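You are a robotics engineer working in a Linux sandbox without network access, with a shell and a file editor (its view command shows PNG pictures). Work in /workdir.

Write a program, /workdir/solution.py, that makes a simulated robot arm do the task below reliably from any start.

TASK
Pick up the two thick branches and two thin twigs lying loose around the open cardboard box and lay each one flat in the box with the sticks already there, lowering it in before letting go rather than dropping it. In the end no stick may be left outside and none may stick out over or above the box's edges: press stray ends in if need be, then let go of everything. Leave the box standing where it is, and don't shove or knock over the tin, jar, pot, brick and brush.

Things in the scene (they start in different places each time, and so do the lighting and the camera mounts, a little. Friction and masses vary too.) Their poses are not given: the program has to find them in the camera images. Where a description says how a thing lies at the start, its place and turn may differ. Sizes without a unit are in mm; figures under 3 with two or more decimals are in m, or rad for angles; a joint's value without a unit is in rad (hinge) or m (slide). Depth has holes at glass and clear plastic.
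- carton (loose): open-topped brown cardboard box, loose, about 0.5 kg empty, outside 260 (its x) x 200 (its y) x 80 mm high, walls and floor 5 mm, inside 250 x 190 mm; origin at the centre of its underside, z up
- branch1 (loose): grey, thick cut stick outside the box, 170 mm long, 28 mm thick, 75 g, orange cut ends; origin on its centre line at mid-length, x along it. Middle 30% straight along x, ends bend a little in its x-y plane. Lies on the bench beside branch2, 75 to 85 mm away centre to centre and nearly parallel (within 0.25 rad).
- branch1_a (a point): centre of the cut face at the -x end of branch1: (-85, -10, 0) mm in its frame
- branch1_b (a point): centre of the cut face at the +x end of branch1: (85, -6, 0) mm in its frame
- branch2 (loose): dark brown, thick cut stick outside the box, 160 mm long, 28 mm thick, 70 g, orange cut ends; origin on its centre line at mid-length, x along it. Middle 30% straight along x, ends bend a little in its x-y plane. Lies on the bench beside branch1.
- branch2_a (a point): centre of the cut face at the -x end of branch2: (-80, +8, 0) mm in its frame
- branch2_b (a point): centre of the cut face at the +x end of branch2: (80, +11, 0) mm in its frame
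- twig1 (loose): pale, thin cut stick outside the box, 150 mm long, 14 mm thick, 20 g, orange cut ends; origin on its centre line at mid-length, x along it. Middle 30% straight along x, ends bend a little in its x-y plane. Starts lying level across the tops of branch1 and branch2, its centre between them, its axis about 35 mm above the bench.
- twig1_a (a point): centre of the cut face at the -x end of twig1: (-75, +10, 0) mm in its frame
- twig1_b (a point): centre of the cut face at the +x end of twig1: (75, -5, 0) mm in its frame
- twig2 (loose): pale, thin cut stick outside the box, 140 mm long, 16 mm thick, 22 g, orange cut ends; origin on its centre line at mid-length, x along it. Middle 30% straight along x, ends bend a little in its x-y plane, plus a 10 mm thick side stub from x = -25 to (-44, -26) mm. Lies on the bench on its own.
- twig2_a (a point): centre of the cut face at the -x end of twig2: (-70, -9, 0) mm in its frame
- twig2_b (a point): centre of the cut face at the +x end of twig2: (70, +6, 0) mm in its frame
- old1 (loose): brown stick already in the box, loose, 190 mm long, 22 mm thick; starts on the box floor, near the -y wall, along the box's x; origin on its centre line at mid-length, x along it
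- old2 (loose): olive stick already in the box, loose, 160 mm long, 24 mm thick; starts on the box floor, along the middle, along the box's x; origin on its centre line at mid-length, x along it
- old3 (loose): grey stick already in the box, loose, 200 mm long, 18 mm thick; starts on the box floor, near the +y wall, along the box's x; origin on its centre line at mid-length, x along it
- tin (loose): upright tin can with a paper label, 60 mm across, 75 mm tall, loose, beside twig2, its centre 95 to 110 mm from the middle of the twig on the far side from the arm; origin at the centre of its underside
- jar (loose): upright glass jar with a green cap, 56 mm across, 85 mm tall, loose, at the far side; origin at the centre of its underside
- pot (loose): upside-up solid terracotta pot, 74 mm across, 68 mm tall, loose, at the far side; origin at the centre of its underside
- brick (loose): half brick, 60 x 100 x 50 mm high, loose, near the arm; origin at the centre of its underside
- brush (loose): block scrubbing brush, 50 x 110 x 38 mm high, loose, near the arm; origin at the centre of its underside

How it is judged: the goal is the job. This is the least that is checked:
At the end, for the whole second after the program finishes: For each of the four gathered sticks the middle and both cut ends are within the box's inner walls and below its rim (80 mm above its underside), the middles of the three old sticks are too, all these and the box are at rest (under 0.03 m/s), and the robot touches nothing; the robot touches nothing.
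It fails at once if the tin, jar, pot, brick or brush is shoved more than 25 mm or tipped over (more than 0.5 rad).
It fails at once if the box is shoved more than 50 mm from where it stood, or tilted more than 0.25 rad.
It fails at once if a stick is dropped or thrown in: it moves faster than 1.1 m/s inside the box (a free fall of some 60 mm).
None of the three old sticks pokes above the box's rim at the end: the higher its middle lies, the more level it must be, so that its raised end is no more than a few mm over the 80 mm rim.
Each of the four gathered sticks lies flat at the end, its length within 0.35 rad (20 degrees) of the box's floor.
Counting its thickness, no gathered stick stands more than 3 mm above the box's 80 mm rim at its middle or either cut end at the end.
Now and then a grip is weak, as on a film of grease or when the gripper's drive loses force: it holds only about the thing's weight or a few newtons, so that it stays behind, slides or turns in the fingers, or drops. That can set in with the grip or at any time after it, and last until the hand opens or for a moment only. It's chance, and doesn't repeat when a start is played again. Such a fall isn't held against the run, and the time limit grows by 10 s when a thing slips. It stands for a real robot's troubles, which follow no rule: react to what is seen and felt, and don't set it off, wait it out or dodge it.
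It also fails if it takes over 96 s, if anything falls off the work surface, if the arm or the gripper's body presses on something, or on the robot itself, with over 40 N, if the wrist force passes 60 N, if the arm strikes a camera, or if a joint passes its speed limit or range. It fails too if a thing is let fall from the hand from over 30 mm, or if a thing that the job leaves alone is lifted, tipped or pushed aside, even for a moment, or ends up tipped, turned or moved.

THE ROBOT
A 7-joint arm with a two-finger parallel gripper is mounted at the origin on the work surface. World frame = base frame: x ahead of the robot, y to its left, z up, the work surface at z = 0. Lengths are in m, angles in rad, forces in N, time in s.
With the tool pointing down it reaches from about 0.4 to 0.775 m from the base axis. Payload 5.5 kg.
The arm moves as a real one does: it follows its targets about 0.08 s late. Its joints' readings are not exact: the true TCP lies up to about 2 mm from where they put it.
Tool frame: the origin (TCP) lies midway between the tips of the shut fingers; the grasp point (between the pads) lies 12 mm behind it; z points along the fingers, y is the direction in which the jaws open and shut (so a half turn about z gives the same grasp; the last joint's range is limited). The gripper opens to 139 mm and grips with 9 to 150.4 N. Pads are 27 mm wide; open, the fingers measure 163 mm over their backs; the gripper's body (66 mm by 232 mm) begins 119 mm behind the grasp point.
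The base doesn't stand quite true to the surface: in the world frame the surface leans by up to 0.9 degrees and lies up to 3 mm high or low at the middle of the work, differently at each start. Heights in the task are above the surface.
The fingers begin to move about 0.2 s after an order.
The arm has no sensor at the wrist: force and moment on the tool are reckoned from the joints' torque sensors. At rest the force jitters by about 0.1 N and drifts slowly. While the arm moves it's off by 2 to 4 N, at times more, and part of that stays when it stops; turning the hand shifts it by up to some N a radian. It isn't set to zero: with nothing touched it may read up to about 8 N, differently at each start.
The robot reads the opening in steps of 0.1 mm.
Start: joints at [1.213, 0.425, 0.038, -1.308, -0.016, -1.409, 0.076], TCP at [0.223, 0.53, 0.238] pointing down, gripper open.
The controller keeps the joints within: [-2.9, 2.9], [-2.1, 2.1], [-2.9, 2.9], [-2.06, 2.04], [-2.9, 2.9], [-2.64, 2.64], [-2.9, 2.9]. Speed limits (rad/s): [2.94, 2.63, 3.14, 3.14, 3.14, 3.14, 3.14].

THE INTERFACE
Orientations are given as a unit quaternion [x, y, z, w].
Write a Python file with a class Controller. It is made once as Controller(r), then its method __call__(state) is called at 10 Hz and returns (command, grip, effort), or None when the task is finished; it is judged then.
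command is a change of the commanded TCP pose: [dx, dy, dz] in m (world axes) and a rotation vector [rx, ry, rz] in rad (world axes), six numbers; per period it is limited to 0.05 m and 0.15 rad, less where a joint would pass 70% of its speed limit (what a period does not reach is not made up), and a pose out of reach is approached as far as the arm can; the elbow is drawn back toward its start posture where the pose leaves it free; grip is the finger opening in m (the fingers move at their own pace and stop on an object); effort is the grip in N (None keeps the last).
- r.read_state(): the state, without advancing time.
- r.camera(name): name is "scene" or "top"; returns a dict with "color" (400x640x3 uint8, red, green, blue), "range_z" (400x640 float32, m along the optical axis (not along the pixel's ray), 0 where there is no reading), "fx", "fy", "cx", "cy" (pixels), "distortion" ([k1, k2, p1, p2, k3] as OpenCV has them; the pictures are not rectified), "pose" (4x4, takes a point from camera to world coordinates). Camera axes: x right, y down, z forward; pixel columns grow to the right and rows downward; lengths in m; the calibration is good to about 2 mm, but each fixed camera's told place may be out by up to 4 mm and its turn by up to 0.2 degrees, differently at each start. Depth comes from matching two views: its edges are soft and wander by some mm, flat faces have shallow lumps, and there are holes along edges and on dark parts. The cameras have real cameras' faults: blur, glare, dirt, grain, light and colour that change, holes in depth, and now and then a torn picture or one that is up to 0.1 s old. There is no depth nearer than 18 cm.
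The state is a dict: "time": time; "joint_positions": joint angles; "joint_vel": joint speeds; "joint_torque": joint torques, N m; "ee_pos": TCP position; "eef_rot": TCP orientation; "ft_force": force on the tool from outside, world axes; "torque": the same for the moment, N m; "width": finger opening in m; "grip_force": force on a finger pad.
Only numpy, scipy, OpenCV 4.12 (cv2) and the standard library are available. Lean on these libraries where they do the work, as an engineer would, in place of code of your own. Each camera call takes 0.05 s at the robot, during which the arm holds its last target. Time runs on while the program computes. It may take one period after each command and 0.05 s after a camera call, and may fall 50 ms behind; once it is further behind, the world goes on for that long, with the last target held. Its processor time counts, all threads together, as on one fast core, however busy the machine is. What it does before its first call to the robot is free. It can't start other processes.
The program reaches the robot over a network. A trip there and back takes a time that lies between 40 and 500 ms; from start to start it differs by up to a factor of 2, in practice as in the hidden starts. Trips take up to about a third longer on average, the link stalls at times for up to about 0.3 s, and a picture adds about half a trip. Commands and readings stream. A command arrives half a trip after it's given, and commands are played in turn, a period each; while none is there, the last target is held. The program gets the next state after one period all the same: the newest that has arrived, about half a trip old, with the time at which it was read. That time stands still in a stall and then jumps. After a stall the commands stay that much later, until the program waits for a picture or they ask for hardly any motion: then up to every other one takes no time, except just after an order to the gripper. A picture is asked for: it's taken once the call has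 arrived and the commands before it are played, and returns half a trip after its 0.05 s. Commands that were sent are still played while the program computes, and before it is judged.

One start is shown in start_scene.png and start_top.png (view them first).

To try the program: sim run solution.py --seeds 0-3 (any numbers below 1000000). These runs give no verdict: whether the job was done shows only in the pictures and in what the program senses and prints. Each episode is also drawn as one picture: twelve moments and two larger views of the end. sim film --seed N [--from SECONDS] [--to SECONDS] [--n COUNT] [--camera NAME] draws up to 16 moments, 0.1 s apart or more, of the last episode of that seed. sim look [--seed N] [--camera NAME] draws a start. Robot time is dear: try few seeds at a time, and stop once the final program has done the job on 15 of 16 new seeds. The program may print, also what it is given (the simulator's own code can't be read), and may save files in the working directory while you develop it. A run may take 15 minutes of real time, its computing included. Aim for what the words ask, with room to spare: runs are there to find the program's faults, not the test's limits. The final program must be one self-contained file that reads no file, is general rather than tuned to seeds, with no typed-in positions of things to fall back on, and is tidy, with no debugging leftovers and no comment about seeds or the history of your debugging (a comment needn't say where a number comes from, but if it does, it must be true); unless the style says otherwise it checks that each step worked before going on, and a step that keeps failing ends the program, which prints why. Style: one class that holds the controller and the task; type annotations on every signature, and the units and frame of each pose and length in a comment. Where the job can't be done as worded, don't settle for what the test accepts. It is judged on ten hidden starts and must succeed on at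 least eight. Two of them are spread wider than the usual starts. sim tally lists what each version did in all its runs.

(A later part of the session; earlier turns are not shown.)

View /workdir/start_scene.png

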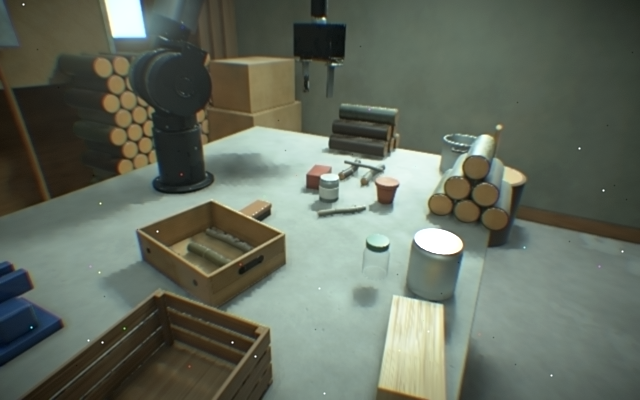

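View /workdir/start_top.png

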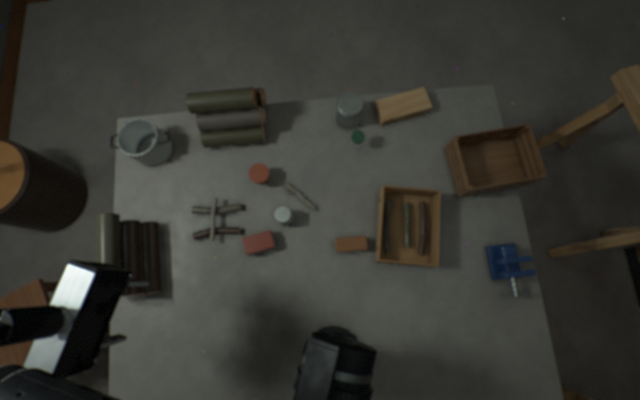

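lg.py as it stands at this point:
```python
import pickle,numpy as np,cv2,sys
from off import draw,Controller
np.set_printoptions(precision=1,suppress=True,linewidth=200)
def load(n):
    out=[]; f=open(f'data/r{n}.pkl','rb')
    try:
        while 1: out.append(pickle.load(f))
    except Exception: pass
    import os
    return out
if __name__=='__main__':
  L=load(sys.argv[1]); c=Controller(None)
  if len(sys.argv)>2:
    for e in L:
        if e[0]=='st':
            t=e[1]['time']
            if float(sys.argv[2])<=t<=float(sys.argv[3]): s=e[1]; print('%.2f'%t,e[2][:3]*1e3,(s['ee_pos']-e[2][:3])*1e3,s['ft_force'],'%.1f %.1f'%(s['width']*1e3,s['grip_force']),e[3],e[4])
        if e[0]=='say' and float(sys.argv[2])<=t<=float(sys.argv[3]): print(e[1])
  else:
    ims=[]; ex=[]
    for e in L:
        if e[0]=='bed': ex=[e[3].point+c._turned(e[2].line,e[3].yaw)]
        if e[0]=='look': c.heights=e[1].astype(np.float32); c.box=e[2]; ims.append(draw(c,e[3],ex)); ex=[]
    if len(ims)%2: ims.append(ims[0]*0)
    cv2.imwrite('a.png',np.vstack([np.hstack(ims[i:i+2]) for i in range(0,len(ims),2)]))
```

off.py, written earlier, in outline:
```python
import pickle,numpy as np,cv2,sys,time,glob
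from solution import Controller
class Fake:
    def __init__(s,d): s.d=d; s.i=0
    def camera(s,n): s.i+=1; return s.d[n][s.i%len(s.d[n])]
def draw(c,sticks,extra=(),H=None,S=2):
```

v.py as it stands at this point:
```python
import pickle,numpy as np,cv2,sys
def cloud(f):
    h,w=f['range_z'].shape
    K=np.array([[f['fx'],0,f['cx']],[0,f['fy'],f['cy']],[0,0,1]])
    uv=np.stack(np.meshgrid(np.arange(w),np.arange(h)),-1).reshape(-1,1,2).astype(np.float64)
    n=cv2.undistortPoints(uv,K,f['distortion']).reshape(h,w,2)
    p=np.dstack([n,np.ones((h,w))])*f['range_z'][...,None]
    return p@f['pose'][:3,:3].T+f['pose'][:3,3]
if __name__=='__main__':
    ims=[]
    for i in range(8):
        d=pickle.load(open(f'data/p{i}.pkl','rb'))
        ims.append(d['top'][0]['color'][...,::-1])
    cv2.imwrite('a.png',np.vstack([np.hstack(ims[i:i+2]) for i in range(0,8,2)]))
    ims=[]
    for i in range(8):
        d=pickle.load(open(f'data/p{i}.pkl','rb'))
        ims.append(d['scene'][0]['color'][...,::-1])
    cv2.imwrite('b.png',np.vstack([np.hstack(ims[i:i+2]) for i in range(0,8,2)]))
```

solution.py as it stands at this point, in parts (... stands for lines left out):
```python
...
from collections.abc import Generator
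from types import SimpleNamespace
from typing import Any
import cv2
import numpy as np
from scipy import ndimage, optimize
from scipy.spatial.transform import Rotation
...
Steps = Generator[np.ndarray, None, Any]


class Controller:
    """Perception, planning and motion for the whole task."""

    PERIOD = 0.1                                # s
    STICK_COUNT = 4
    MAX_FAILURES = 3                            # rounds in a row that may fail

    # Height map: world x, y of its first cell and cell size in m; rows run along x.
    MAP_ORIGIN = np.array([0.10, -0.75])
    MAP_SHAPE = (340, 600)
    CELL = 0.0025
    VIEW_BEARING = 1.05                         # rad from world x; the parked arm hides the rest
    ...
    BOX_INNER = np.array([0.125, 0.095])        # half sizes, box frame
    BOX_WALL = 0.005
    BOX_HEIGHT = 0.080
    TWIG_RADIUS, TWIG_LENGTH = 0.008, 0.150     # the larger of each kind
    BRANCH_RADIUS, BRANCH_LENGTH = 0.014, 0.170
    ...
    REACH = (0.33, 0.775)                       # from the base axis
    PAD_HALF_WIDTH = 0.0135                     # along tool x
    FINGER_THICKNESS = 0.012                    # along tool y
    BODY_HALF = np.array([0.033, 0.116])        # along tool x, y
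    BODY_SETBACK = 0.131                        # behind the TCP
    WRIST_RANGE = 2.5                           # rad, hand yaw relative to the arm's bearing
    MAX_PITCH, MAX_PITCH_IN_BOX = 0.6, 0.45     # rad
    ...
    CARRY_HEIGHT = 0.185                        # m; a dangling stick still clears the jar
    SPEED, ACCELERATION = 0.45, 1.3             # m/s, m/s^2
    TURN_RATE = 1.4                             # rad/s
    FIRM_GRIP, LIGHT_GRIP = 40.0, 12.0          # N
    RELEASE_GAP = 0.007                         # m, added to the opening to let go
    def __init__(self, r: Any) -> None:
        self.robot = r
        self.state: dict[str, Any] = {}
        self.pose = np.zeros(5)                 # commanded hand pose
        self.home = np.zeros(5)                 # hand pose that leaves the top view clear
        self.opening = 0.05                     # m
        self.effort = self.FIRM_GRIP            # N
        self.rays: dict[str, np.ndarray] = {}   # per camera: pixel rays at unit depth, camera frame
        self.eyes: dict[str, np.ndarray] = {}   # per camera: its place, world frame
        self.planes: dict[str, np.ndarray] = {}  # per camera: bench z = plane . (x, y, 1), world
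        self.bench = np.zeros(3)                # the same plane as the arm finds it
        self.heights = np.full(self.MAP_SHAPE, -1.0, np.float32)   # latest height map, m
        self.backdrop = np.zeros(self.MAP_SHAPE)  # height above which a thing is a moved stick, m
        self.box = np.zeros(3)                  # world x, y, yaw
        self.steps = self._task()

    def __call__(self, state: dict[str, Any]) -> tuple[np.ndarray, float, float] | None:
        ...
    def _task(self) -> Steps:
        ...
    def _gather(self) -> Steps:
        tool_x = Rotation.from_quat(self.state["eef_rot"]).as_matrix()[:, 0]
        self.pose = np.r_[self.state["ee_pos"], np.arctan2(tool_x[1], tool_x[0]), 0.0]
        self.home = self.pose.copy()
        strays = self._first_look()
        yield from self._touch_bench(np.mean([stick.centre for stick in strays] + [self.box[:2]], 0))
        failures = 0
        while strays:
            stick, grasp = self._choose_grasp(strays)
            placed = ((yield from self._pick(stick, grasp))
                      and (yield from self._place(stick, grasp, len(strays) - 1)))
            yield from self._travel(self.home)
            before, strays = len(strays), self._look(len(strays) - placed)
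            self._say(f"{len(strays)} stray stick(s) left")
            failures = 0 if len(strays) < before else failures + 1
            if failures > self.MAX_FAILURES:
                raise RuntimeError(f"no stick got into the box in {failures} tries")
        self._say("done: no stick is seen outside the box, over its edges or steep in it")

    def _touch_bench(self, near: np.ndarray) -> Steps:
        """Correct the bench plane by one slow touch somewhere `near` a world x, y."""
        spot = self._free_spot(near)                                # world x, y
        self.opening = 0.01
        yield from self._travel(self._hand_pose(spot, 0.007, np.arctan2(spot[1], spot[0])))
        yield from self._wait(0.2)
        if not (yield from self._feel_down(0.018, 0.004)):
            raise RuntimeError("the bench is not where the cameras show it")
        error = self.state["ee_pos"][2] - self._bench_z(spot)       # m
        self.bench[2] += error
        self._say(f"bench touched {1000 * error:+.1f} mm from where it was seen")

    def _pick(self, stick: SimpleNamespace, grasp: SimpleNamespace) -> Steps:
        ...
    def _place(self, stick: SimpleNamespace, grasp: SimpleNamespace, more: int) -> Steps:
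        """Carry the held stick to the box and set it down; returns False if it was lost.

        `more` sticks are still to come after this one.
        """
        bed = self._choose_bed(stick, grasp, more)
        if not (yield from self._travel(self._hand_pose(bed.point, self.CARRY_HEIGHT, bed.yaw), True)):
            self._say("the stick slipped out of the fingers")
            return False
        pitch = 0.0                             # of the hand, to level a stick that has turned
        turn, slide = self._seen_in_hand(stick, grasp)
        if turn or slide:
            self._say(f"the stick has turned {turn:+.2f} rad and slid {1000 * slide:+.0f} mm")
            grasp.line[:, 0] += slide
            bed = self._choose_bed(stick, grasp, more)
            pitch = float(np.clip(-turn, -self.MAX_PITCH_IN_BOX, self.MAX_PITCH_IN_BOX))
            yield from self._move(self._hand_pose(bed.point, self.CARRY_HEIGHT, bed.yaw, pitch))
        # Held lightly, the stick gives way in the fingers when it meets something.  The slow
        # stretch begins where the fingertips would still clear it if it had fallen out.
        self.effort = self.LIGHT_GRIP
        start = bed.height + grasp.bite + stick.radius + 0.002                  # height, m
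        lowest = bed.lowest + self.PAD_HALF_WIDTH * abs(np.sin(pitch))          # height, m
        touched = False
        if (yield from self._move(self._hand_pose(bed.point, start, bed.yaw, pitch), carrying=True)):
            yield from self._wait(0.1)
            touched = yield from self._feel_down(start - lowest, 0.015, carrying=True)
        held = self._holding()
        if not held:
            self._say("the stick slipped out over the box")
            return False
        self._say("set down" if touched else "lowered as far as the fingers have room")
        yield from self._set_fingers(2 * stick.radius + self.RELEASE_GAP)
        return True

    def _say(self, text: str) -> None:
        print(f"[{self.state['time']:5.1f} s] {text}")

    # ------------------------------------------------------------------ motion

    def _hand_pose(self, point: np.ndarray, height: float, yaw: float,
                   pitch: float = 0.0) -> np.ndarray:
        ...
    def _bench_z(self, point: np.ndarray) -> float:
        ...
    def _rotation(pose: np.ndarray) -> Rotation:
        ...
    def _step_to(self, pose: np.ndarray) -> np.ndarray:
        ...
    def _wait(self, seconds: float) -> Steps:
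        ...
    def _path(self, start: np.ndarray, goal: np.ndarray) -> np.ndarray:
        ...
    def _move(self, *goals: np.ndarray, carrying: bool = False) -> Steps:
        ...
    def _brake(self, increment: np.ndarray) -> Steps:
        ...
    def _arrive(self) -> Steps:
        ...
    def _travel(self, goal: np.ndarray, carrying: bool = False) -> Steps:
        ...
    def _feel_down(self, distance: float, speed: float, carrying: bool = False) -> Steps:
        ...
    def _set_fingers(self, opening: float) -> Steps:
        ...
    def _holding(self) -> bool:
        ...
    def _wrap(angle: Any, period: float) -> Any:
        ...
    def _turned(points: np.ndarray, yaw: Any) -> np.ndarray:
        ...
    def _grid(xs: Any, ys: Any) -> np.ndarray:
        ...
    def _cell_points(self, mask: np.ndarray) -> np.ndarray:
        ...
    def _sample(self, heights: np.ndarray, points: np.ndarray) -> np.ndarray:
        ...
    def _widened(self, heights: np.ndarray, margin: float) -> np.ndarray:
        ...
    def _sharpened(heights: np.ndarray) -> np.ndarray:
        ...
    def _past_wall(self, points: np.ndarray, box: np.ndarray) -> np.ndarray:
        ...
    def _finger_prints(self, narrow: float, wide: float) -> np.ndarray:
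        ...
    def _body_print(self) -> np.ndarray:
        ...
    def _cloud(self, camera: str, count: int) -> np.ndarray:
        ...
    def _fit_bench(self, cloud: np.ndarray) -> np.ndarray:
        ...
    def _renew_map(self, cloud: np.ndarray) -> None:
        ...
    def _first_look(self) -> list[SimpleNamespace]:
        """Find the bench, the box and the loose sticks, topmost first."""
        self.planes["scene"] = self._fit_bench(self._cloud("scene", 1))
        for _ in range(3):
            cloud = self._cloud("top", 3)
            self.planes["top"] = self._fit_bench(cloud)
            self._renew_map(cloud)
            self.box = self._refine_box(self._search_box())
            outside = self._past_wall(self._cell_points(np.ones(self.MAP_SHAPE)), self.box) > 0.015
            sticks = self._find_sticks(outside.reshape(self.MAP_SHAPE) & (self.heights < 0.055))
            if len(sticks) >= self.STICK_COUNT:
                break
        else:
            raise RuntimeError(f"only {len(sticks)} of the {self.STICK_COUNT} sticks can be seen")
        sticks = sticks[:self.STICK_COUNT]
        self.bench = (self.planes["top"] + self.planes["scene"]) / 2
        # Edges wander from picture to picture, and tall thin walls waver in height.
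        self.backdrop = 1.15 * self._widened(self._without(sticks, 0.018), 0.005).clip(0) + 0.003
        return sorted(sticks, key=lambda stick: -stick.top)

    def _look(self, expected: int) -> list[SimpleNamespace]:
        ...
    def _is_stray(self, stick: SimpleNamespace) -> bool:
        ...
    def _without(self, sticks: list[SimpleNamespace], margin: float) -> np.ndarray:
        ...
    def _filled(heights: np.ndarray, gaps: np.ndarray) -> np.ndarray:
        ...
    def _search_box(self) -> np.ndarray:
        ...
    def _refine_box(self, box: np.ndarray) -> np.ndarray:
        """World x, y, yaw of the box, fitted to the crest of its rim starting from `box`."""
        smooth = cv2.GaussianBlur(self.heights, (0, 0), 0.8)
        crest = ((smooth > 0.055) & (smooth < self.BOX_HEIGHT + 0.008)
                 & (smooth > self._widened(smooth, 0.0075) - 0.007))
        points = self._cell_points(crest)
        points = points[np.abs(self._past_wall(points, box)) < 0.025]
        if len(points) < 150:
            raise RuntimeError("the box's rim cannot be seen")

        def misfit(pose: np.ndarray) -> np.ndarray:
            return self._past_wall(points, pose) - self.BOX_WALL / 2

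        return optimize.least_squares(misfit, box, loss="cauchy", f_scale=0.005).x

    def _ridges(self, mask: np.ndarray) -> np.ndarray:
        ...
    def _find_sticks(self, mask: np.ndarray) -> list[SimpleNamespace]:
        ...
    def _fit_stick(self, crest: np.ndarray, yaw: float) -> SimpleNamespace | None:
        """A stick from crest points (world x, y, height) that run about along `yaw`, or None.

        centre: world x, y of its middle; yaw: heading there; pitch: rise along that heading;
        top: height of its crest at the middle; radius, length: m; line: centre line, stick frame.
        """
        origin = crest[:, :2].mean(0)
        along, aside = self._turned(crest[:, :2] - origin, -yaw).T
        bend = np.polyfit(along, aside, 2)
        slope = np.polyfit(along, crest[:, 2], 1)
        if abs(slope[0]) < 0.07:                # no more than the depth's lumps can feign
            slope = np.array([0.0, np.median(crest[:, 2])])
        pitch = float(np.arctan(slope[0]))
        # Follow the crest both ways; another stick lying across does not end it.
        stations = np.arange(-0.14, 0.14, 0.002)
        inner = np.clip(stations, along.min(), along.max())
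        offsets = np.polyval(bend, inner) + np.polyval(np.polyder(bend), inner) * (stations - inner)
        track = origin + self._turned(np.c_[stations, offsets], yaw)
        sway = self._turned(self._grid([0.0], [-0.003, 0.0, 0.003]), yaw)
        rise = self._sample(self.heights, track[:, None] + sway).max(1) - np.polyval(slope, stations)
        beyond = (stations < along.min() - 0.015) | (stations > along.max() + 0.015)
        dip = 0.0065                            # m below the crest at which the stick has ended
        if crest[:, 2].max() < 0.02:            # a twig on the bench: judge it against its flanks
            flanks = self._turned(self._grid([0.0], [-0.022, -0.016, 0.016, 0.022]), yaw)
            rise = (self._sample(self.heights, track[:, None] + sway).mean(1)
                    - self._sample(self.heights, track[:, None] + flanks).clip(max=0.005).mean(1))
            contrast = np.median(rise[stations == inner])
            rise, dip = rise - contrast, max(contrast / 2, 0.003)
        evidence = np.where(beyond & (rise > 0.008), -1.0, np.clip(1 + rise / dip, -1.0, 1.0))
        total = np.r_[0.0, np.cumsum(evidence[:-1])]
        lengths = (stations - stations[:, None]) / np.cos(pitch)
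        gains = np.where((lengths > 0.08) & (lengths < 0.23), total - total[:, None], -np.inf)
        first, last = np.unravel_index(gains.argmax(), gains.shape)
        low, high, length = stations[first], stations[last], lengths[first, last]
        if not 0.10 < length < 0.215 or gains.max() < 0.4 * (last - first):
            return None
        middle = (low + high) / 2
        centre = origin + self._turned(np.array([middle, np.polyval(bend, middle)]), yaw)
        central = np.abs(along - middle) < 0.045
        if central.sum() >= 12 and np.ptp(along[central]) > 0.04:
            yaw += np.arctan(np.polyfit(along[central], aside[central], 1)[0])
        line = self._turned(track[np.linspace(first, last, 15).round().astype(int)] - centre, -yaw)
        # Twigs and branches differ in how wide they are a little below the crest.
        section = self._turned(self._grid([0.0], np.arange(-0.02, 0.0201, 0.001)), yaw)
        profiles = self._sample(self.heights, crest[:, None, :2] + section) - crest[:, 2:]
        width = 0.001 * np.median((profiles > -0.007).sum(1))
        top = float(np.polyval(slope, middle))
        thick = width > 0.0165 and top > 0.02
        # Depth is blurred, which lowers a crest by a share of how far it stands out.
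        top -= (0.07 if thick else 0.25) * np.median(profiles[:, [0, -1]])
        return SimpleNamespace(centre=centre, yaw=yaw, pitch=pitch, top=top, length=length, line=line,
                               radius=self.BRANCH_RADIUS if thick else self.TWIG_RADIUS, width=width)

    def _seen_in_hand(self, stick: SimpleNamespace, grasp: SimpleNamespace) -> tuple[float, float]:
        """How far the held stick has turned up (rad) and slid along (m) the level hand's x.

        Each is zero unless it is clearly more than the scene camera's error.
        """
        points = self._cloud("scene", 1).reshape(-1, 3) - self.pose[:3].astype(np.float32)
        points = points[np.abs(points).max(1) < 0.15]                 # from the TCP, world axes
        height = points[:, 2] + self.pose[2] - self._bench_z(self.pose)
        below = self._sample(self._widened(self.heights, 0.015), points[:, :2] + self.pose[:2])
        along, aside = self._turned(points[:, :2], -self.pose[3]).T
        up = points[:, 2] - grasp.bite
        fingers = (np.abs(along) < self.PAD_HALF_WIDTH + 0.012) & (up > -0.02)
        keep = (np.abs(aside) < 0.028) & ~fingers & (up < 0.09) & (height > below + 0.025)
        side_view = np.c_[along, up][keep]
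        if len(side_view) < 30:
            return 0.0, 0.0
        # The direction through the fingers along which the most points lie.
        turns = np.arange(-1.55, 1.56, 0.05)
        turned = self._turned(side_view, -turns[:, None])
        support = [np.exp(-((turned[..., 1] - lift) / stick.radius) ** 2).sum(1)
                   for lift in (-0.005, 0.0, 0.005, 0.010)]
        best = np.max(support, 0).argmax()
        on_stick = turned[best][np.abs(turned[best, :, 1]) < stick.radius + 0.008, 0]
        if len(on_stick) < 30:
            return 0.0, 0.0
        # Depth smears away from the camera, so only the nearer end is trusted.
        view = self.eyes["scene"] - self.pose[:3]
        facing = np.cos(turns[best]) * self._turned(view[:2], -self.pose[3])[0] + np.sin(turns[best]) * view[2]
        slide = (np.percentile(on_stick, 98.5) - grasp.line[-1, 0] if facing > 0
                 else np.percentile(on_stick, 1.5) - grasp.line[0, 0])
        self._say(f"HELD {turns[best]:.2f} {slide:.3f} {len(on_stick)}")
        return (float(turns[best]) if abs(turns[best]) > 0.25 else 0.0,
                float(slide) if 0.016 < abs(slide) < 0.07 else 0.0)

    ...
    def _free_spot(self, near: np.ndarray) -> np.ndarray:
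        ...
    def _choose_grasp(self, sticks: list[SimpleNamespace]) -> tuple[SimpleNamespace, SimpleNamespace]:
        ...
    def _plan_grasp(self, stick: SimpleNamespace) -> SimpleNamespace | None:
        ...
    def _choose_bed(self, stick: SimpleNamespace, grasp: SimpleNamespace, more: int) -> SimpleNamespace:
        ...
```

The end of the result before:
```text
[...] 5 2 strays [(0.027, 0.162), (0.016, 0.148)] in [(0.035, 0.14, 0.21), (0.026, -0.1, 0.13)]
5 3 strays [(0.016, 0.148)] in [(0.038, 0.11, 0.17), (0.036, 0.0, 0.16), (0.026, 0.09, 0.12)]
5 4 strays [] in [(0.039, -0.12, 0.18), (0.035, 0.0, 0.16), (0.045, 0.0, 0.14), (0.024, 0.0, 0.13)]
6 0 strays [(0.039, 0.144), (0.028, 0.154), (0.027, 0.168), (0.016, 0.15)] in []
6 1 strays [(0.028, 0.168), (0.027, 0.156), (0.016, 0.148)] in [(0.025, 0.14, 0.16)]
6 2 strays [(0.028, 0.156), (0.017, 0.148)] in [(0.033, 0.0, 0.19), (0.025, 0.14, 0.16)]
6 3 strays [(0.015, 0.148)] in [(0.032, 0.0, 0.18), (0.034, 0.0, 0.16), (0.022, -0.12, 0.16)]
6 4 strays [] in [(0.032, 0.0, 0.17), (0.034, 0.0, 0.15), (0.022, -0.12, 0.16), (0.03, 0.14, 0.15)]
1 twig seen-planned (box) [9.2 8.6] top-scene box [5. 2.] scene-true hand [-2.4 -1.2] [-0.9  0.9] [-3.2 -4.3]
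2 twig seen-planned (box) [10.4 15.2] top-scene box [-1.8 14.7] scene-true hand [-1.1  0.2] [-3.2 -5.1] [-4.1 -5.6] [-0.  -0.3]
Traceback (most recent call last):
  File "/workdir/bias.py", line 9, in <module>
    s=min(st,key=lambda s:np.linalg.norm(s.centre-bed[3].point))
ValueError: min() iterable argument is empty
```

```bash
cd /workdir; sed -i 's/    s=min(st,/    if not st: st=[looks[0][3][0]]\n    s=min(st,/' bias.py; python3 bias.py 3 4 5 6; cat > ov.py <<'E'
from lg import *
from off import Fake
ims=[]
for i in range(8):
    d=pickle.load(open(f'data/p{i}.pkl','rb')); c=Controller(Fake(d)); st=c._first_look(); f=d['top'][0]; S=5
    im=cv2.resize(np.mean([g['color'] for g in d['top']],0).astype(np.uint8)[...,::-1],None,fx=S,fy=S,interpolation=cv2.INTER_CUBIC)
    T=np.linalg.inv(f['pose']); K=np.array([[f['fx'],0,f['cx']],[0,f['fy'],f['cy']],[0,0,1]])
    def pr(p,h):
        P=np.c_[p,p@c.planes['top'][:2]+c.planes['top'][2]+h]@T[:3,:3].T+T[:3,3]
        return np.rint((cv2.projectPoints(P,np.zeros(3),np.zeros(3),K,f['distortion'])[0][:,0]+.5)*S-.5).astype(np.int32)
    cv2.polylines(im,[pr(c.box[:2]+c._turned(np.array([[1,1],[1,-1],[-1,-1],[-1,1]])*(c.BOX_INNER+.0025),c.box[2]),.08)],True,(255,0,0),1)
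    for s in st: cv2.polylines(im,[pr(s.centre+c._turned(s.line,s.yaw),s.top-s.radius)],False,(0,0,255),1)
    def crop(p,w): u,v=pr(p[None],.04)[0]; return im[v-250:v+250,u-w:u+w]
    ims.append(np.hstack([crop(c.box[:2],230),crop(st[0].centre,200),crop(st[3].centre,110)]))
cv2.imwrite('a.png',np.vstack([np.hstack(ims[i:i+2]) for i in range(0,8,2)]))
L=load(3); e=[e for e in L if e[0]=='look']; c=Controller(None); c.heights,c.box=e[0][1],e[0][2]
c.backdrop=1.15*c._widened(c._without(e[0][3],.018),.005).clip(0)+.003
print([(s.centre,s.top,s.yaw) for s in c._find_sticks(c.heights>c.backdrop)])
E
python3 ov.py
```

View /workdir/a.png

```text
3 twig seen-planned (box) [-55.6 535.7] top-scene box [ 4.6 -0.8] scene-true hand [2.3 0.5] [0.6 0.8] [-1.2  0.4] [-0.7 -1.6]
4 twig seen-planned (box) [-11.5  16.6] top-scene box [ 2.4 -0.2] scene-true hand [0.3 4.1] [0.4 2.9] [0.8 0.3] [-4.6  7.2]
5 twig seen-planned (box) [ 2.4 -3.8] top-scene box [ 0.6 -3. ] scene-true hand [-0.   1.1] [-3.1 -3.1] [-4.3 -3.5] [-2.5 -2.2]
6 twig seen-planned (box) [ 2.8 -4.6] top-scene box [3.6 2.7] scene-true hand [-5.   7.2] [-5.9  4.3] [-5.1  3.4] [-4.7  5.9]
[(array([0.5, 0.3]), np.float64(0.025485302982851864), np.float64(0.25723451960200727)), (array([0.6, 0.1]), np.float64(0.01410927168035414), np.float64(-1.2520336671836618)), (array([0.5, 0.2]), np.float64(0.02865152785729151), np.float64(-2.828908805146845)), (array([0.5, 0.3]), np.float64(0.0416700093774125), np.float64(1.7095297393616786)), (array([0.5, 0.3]), np.float64(0.01621577172772959), np.float64(-2.5026786685859066))]
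```

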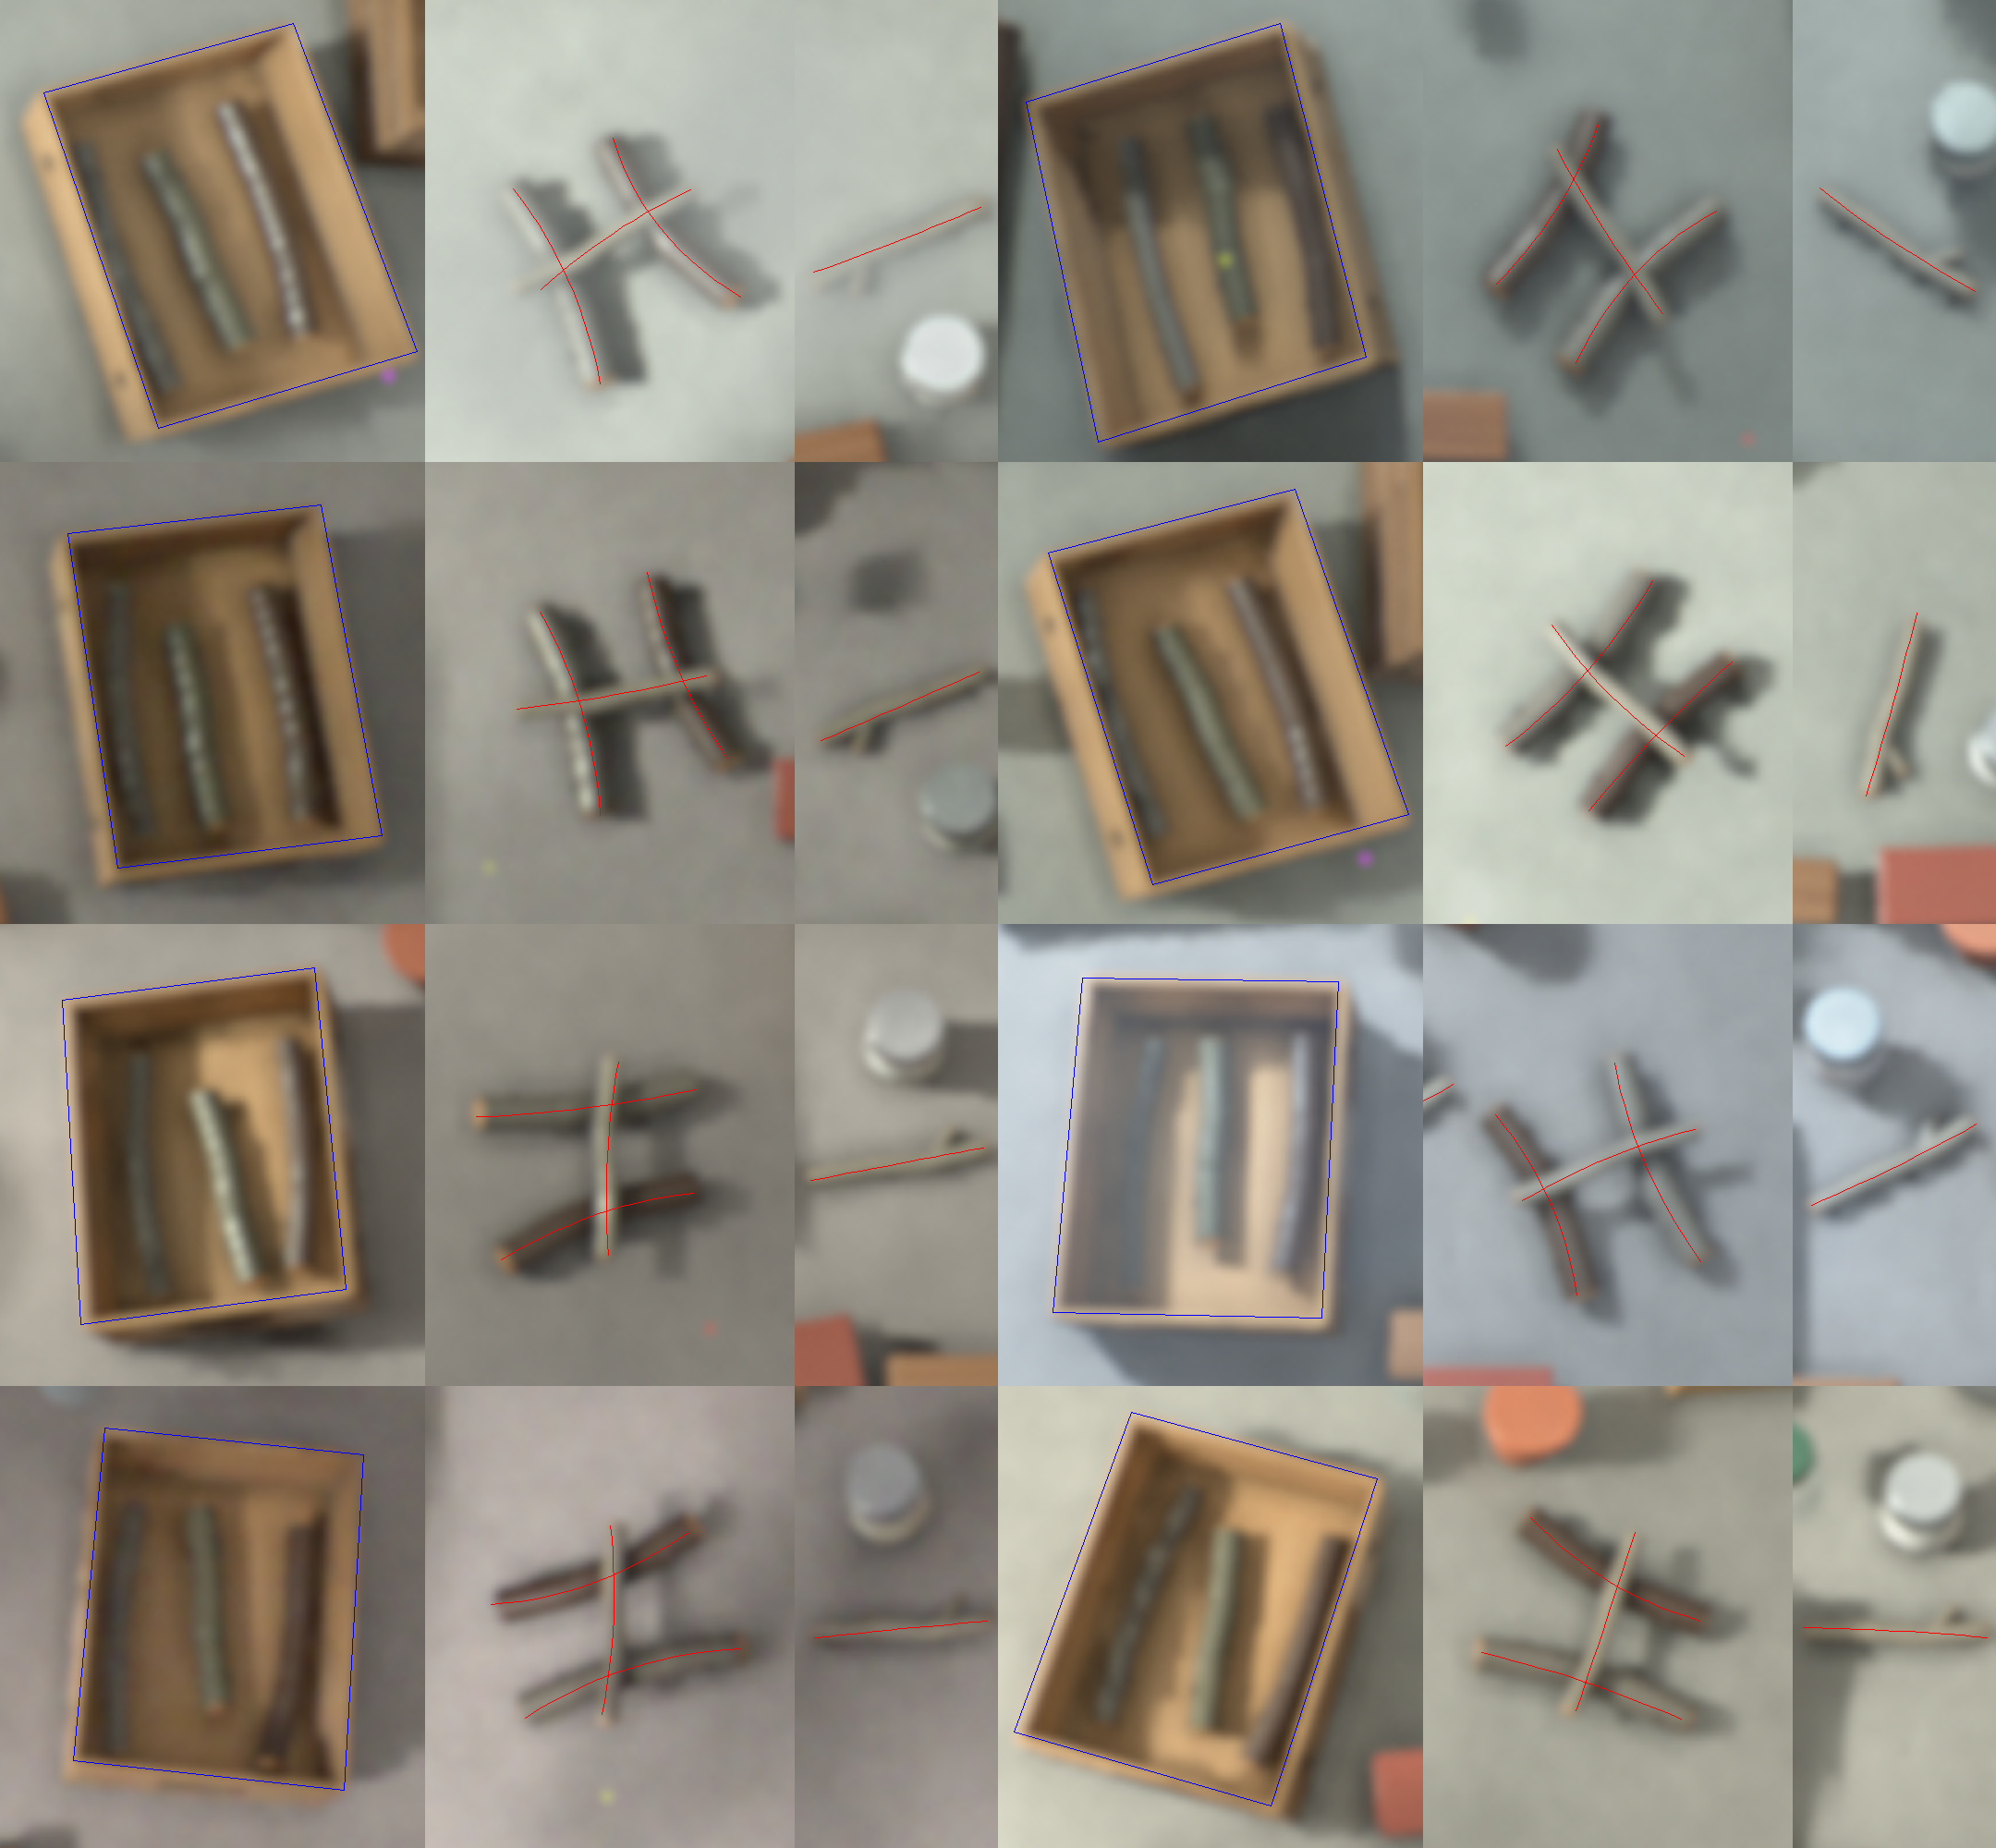

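```bash
cd /workdir; python3 - <<'E'
s=open('solution.py').read()
def rep(a,b):
    global s
    assert s.count(a)==1,a
    s=s.replace(a,b)
rep("""        points = self._cell_points(crest)
""","""        # The thin rim reads too low, so move its points up their rays to its true height.
        eye = self.eyes["top"]
        scale = (eye[2] - self.BOX_HEIGHT) / (eye[2] - smooth[crest, None])
        points = eye[:2] + (self._cell_points(crest) - eye[:2]) * scale
""")
rep("""        if not 0.10 < length < 0.215 or gains.max() < 0.4 * (last - first):
""","""        seen = 0.005 * len(np.unique(along[(along > low) & (along < high)] // 0.005))   # m of crest
        if not 0.10 < length < 0.215 or gains.max() < 0.4 * (last - first) or seen < 0.4 * (high - low):
""")
rep(", width=width)",", width=width, seen=seen/(high-low))")
rep("""        self.bench = (self.planes["top"] + self.planes["scene"]) / 2
""","""        # Mid-reach, the bench is about as close to z = 0 as the cameras are to the truth.
        self.bench = (self.planes["top"] + self.planes["scene"]) / 2
        self.bench[2] -= self._bench_z(np.array([np.mean(self.REACH), 0.0])) / 2
""")
rep("""self._hand_pose(spot, 0.007, np.arctan2(spot[1], spot[0])))
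        yield from self._wait(0.2)
        if not (yield from self._feel_down(0.018, 0.004)):""","""self._hand_pose(spot, 0.013, np.arctan2(spot[1], spot[0])))
        yield from self._feel_down(0.0055, 0.02)
        if not (yield from self._feel_down(0.018, 0.004)):""")
rep("0.016 < abs(slide)","0.02 < abs(slide)")
rep("    MAX_FAILURES = 3 ","    TIME_LIMIT, TIME_PER_SLIP = 96.0, 10.0      # s\n    ROUND_TIME, LOOK_TIME = 13.0, 5.0           # s, to lay a stick and to go and look\n    MAX_FAILURES = 3 ")
rep("        self.steps = self._task()","        self.deadline = self.TIME_LIMIT         # s\n        self.steps = self._task()")
rep("""            stick, grasp = self._choose_grasp(strays)
""","""            if self.state["time"] + self.ROUND_TIME > self.deadline:
                raise RuntimeError("no time is left for another stick")
            stick, grasp = self._choose_grasp(strays)
""")
rep("""            yield from self._travel(self.home)
""","""            if self.state["time"] + self.LOOK_TIME > self.deadline:
                yield from self._move(self.pose + [0, 0, self.BOX_HEIGHT, 0, 0])
                raise RuntimeError("no time is left to check the last stick")
            yield from self._travel(self.home)
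""")
rep('self._say("the stick slipped out of the fingers")','self._note_slip("the stick slipped out of the fingers")')
rep('self._say("the stick slipped out over the box")','self._note_slip("the stick slipped out over the box")')
rep('self._say(f"the stick has turned','self._note_slip(f"the stick has turned')
rep("""        held = self._holding()
        if not held:
""","""        if not self._holding():
""")
rep("    def _say(self","""    def _note_slip(self, text: str) -> None:
        self.deadline += self.TIME_PER_SLIP
        self._say(text)

    def _say(self""")
open('solution.py','w').write(s)
E
python3 - <<'E'
from lg import *
for n in range(1,7):
    c=Controller(None); k=0; o=[]
    for e in load(n):
        if e[0]=='look':
            c.heights,c.box=e[1],e[2]
            if k==0: c.backdrop=1.15*c._widened(c._without(e[3],.018),.005).clip(0)+.003
            o.append([(int(s.top*1e3),round(float(s.seen),2)) for s in c._find_sticks(c.heights>c.backdrop) if c._is_stray(s)]); k+=1
    print(o)
E
python3 ov.py >/dev/null 2>&1
cat > fault_tail.py <<'E'

_Dev = Controller
class Controller(_Dev):
    """Dev only: lays sticks badly on purpose, and picks one askew, to exercise the recovery."""
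    nb=0; ng=0
    def __init__(s,r):
        super().__init__(r); s.deadline=200
    def _choose_bed(s,k,g,*a):
        b=super()._choose_bed(k,g,*a); s.nb+=1
        if s.nb in FAULTS:
            x,y,th,h=FAULTS[s.nb]
            b.point=s.box[:2]+s._turned(np.array([x,y]),s.box[2]); be=np.arctan2(b.point[1],b.point[0]); b.yaw=be+s._wrap(s.box[2]+th-be,np.pi); b.height=h; b.lowest=h
            s._say('FAULT')
        return b
    def _choose_grasp(s,a):
        k,g=super()._choose_grasp(a); s.ng+=1
        if s.ng in SKEW: g.pitch=SKEW[s.ng]; g.height+=0.005; s._say('SKEW')
        return k,g
E
(cat solution.py dev_tail.py fault_tail.py; echo "FAULTS={1:(0.02,0.065,1.57,0.072),3:(-0.03,-0.125,1.3,0.082)}; SKEW={}") > f1.py; sim run f1.py --seeds 6
(cat solution.py dev_tail.py fault_tail.py; echo "FAULTS={3:(0.0,-0.06,1.57,0.074)}; SKEW={1:0.6,4:-0.6}") > f2.py; sim run f2.py --seeds 7
```

```text
[[(28, 0.88), (41, 1.01), (26, 0.85), (15, 1.0)], [(27, 0.93), (28, 0.95), (15, 0.98)], [(29, 0.97), (16, 1.01)], [(16, 0.98)], [(16, 1.01)]]
[[(42, 1.01), (12, 0.92), (29, 0.86), (29, 0.89)], [(28, 0.97), (28, 0.96), (11, 0.97)], [(12, 0.99), (29, 0.97)], [(13, 0.92)], [], []]
[[(25, 0.86), (14, 0.99), (28, 0.85), (41, 0.99)], [(28, 1.01), (27, 1.01), (13, 0.93)], [(27, 0.97), (13, 0.99)], [(13, 1.01)], []]
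[[(13, 1.0), (27, 0.8), (28, 0.83), (41, 0.96)], [(28, 0.99), (27, 0.98), (13, 0.98)], [(27, 1.01), (14, 1.01)], [(13, 0.99)], []]
[[(39, 1.0), (15, 1.02), (28, 0.83), (26, 0.8)], [(27, 0.91), (26, 0.98), (15, 1.0)], [(26, 0.96), (15, 1.01)], [(16, 0.98)], []]
[[(15, 1.03), (26, 0.89), (39, 0.97), (27, 0.78)], [(16, 1.01), (27, 0.98), (27, 0.93)], [(16, 1.05), (27, 0.96)], [(15, 1.01)], []]
seed 6: ran (87.41 s, 0.4 s of it while the program computed)
  peaks (forces smoothed over 0.04 s; joint_speed as a share of its limit): {'wrist_N': 47.78, 'joint_speed': 0.44}
  printed:
    log 7
    [  7.2 s] bench touched +0.2 mm from where it was seen
    [  7.2 s] grasp r 0.008 top 0.041 len 0.142 pitch 0.00 shift 0.000 h 0.027 open 0.044
    [ 10.9 s] bed w 0.0133 at [-0.08 -0.  ] -87 deg h 0.031 low 0.031 [ 0.004  0.041  0.017  0.02  -0.01 ]
    [ 10.9 s] FAULT
    [ 13.3 s] HELD 0.05 0.009 148
    [ 15.7 s] set down
    [ 20.4 s] 3 stray stick(s) left
    [ 20.4 s] grasp r 0.014 top 0.030 len 0.166 pitch 0.00 shift 0.000 h 0.010 open 0.056
    [ 24.6 s] bed w 0.0274 at [-0.012  0.035] 5 deg h 0.030 low 0.029 [0.003 0.053 0.034 0.025 0.036]
    [ 27.1 s] HELD 0.00 0.006 580
    [ 30.1 s] lowered as far as the fingers have room
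    [ 33.7 s] 2 stray stick(s) left
    [ 33.7 s] grasp r 0.014 top 0.029 len 0.160 pitch 0.00 shift 0.000 h 0.009 open 0.056
    [ 37.6 s] no sound grip: 28 mm, 17 N
    [ 38.7 s] bed w 0.0274 at [-0.016 -0.01 ] 5 deg h 0.039 low 0.033 [0.001 0.059 0.025 0.025 0.04 ]
    [ 38.7 s] FAULT
    [ 42.6 s] HELD 0.00 -0.004 742
    [ 45.1 s] set down
    [ 49.3 s] 2 stray stick(s) left
    [ 49.3 s] grasp r 0.014 top 0.027 len 0.182 pitch 0.00 shift 0.000 h 0.008 open 0.056
    [ 55.6 s] bed w 0.0274 at [-0.012 -0.015] -0 deg h 0.038 low 0.034 [0.    0.062 0.06  0.027 0.04 ]
    [ 58.1 s] HELD 0.00 -0.003 601
    [ 60.9 s] set down
    [ 65.0 s] 1 stray stick(s) left
    [ 65.0 s] grasp r 0.008 top 0.014 len 0.142 pitch 0.00 shift 0.000 h 0.003 open 0.044
    [ 69.5 s] bed w 0.0153 at [-0.012 -0.   ] -77 deg h 0.036 low 0.035 [0.    0.05  0.017 0.02  0.03 ]
    [ 70.2 s] the stick slipped out of the fingers
    [ 72.7 s] 1 stray stick(s) left
    [ 72.7 s] grasp r 0.008 top 0.014 len 0.138 pitch 0.00 shift 0.000 h 0.003 open 0.044
    [ 77.6 s] bed w 0.0153 at [-0.012 -0.   ] -68 deg h 0.036 low 0.036 [0.    0.05  0.013 0.023 0.03 ]
    [ 79.6 s] HELD -0.05 0.007 145
    [ 82.1 s] lowered as far as the fingers have room
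    [ 85.7 s] 0 stray stick(s) left
    [ 85.7 s] done: no stick is seen outside the box, over its edges or steep in it
seed 6 drawn, picture: /workdir/pics/film_18_6.png
1 run
seed 7: ran (60.99 s, 0.73 s of it while the program computed)
  peaks (forces smoothed over 0.04 s; joint_speed as a share of its limit): {'wrist_N': 22.15, 'joint_speed': 0.67}
  printed:
    log 8
    [  6.8 s] bench touched +2.3 mm from where it was seen
    [  6.8 s] grasp r 0.008 top 0.040 len 0.154 pitch 0.00 shift 0.000 h 0.026 open 0.044
    [  6.8 s] SKEW
    [ 10.7 s] bed w 0.0130 at [0.092 0.005] -88 deg h 0.033 low 0.033 [ 0.01   0.039  0.03   0.014 -0.003]
    [ 13.6 s] HELD -0.55 -0.011 34
    [ 13.6 s] the stick has turned -0.55 rad and slid +0 mm
    [ 13.6 s] bed w 0.0130 at [0.092 0.005] -88 deg h 0.033 low 0.033 [ 0.01   0.039  0.03   0.014 -0.003]
    [ 17.1 s] lowered as far as the fingers have room
    [ 20.5 s] 3 stray stick(s) left
    [ 20.5 s] grasp r 0.014 top 0.027 len 0.158 pitch 0.00 shift 0.000 h 0.008 open 0.056
    [ 25.7 s] bed w 0.0274 at [ 0.016 -0.035] 5 deg h 0.030 low 0.030 [0.002 0.053 0.043 0.023 0.035]
    [ 25.7 s] FAULT
    [ 28.0 s] HELD -0.05 -0.006 147
    [ 29.6 s] set down
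    [ 32.5 s] 2 stray stick(s) left
    [ 32.5 s] grasp r 0.014 top 0.027 len 0.164 pitch 0.00 shift 0.000 h 0.008 open 0.056
    [ 37.4 s] bed w 0.0274 at [ 0.012 -0.035] 5 deg h 0.029 low 0.029 [0.002 0.053 0.041 0.027 0.035]
    [ 39.9 s] HELD 0.00 0.006 261
    [ 42.9 s] lowered as far as the fingers have room
    [ 45.5 s] 1 stray stick(s) left
    [ 45.5 s] grasp r 0.008 top 0.016 len 0.148 pitch 0.00 shift 0.000 h 0.003 open 0.044
    [ 45.5 s] SKEW
    [ 50.7 s] bed w 0.0149 at [ 0.08 -0.  ] 86 deg h 0.038 low 0.037 [0.002 0.053 0.079 0.02  0.033]
    [ 52.6 s] HELD 0.55 -0.002 77
    [ 52.6 s] the stick has turned +0.55 rad and slid +0 mm
    [ 52.6 s] bed w 0.0149 at [ 0.08 -0.  ] 86 deg h 0.038 low 0.037 [0.002 0.053 0.079 0.02  0.033]
    [ 55.8 s] lowered as far as the fingers have room
    [ 59.3 s] 0 stray stick(s) left
    [ 59.3 s] done: no stick is seen outside the box, over its edges or steep in it
seed 7 drawn, picture: /workdir/pics/film_19_7.png
1 run
```

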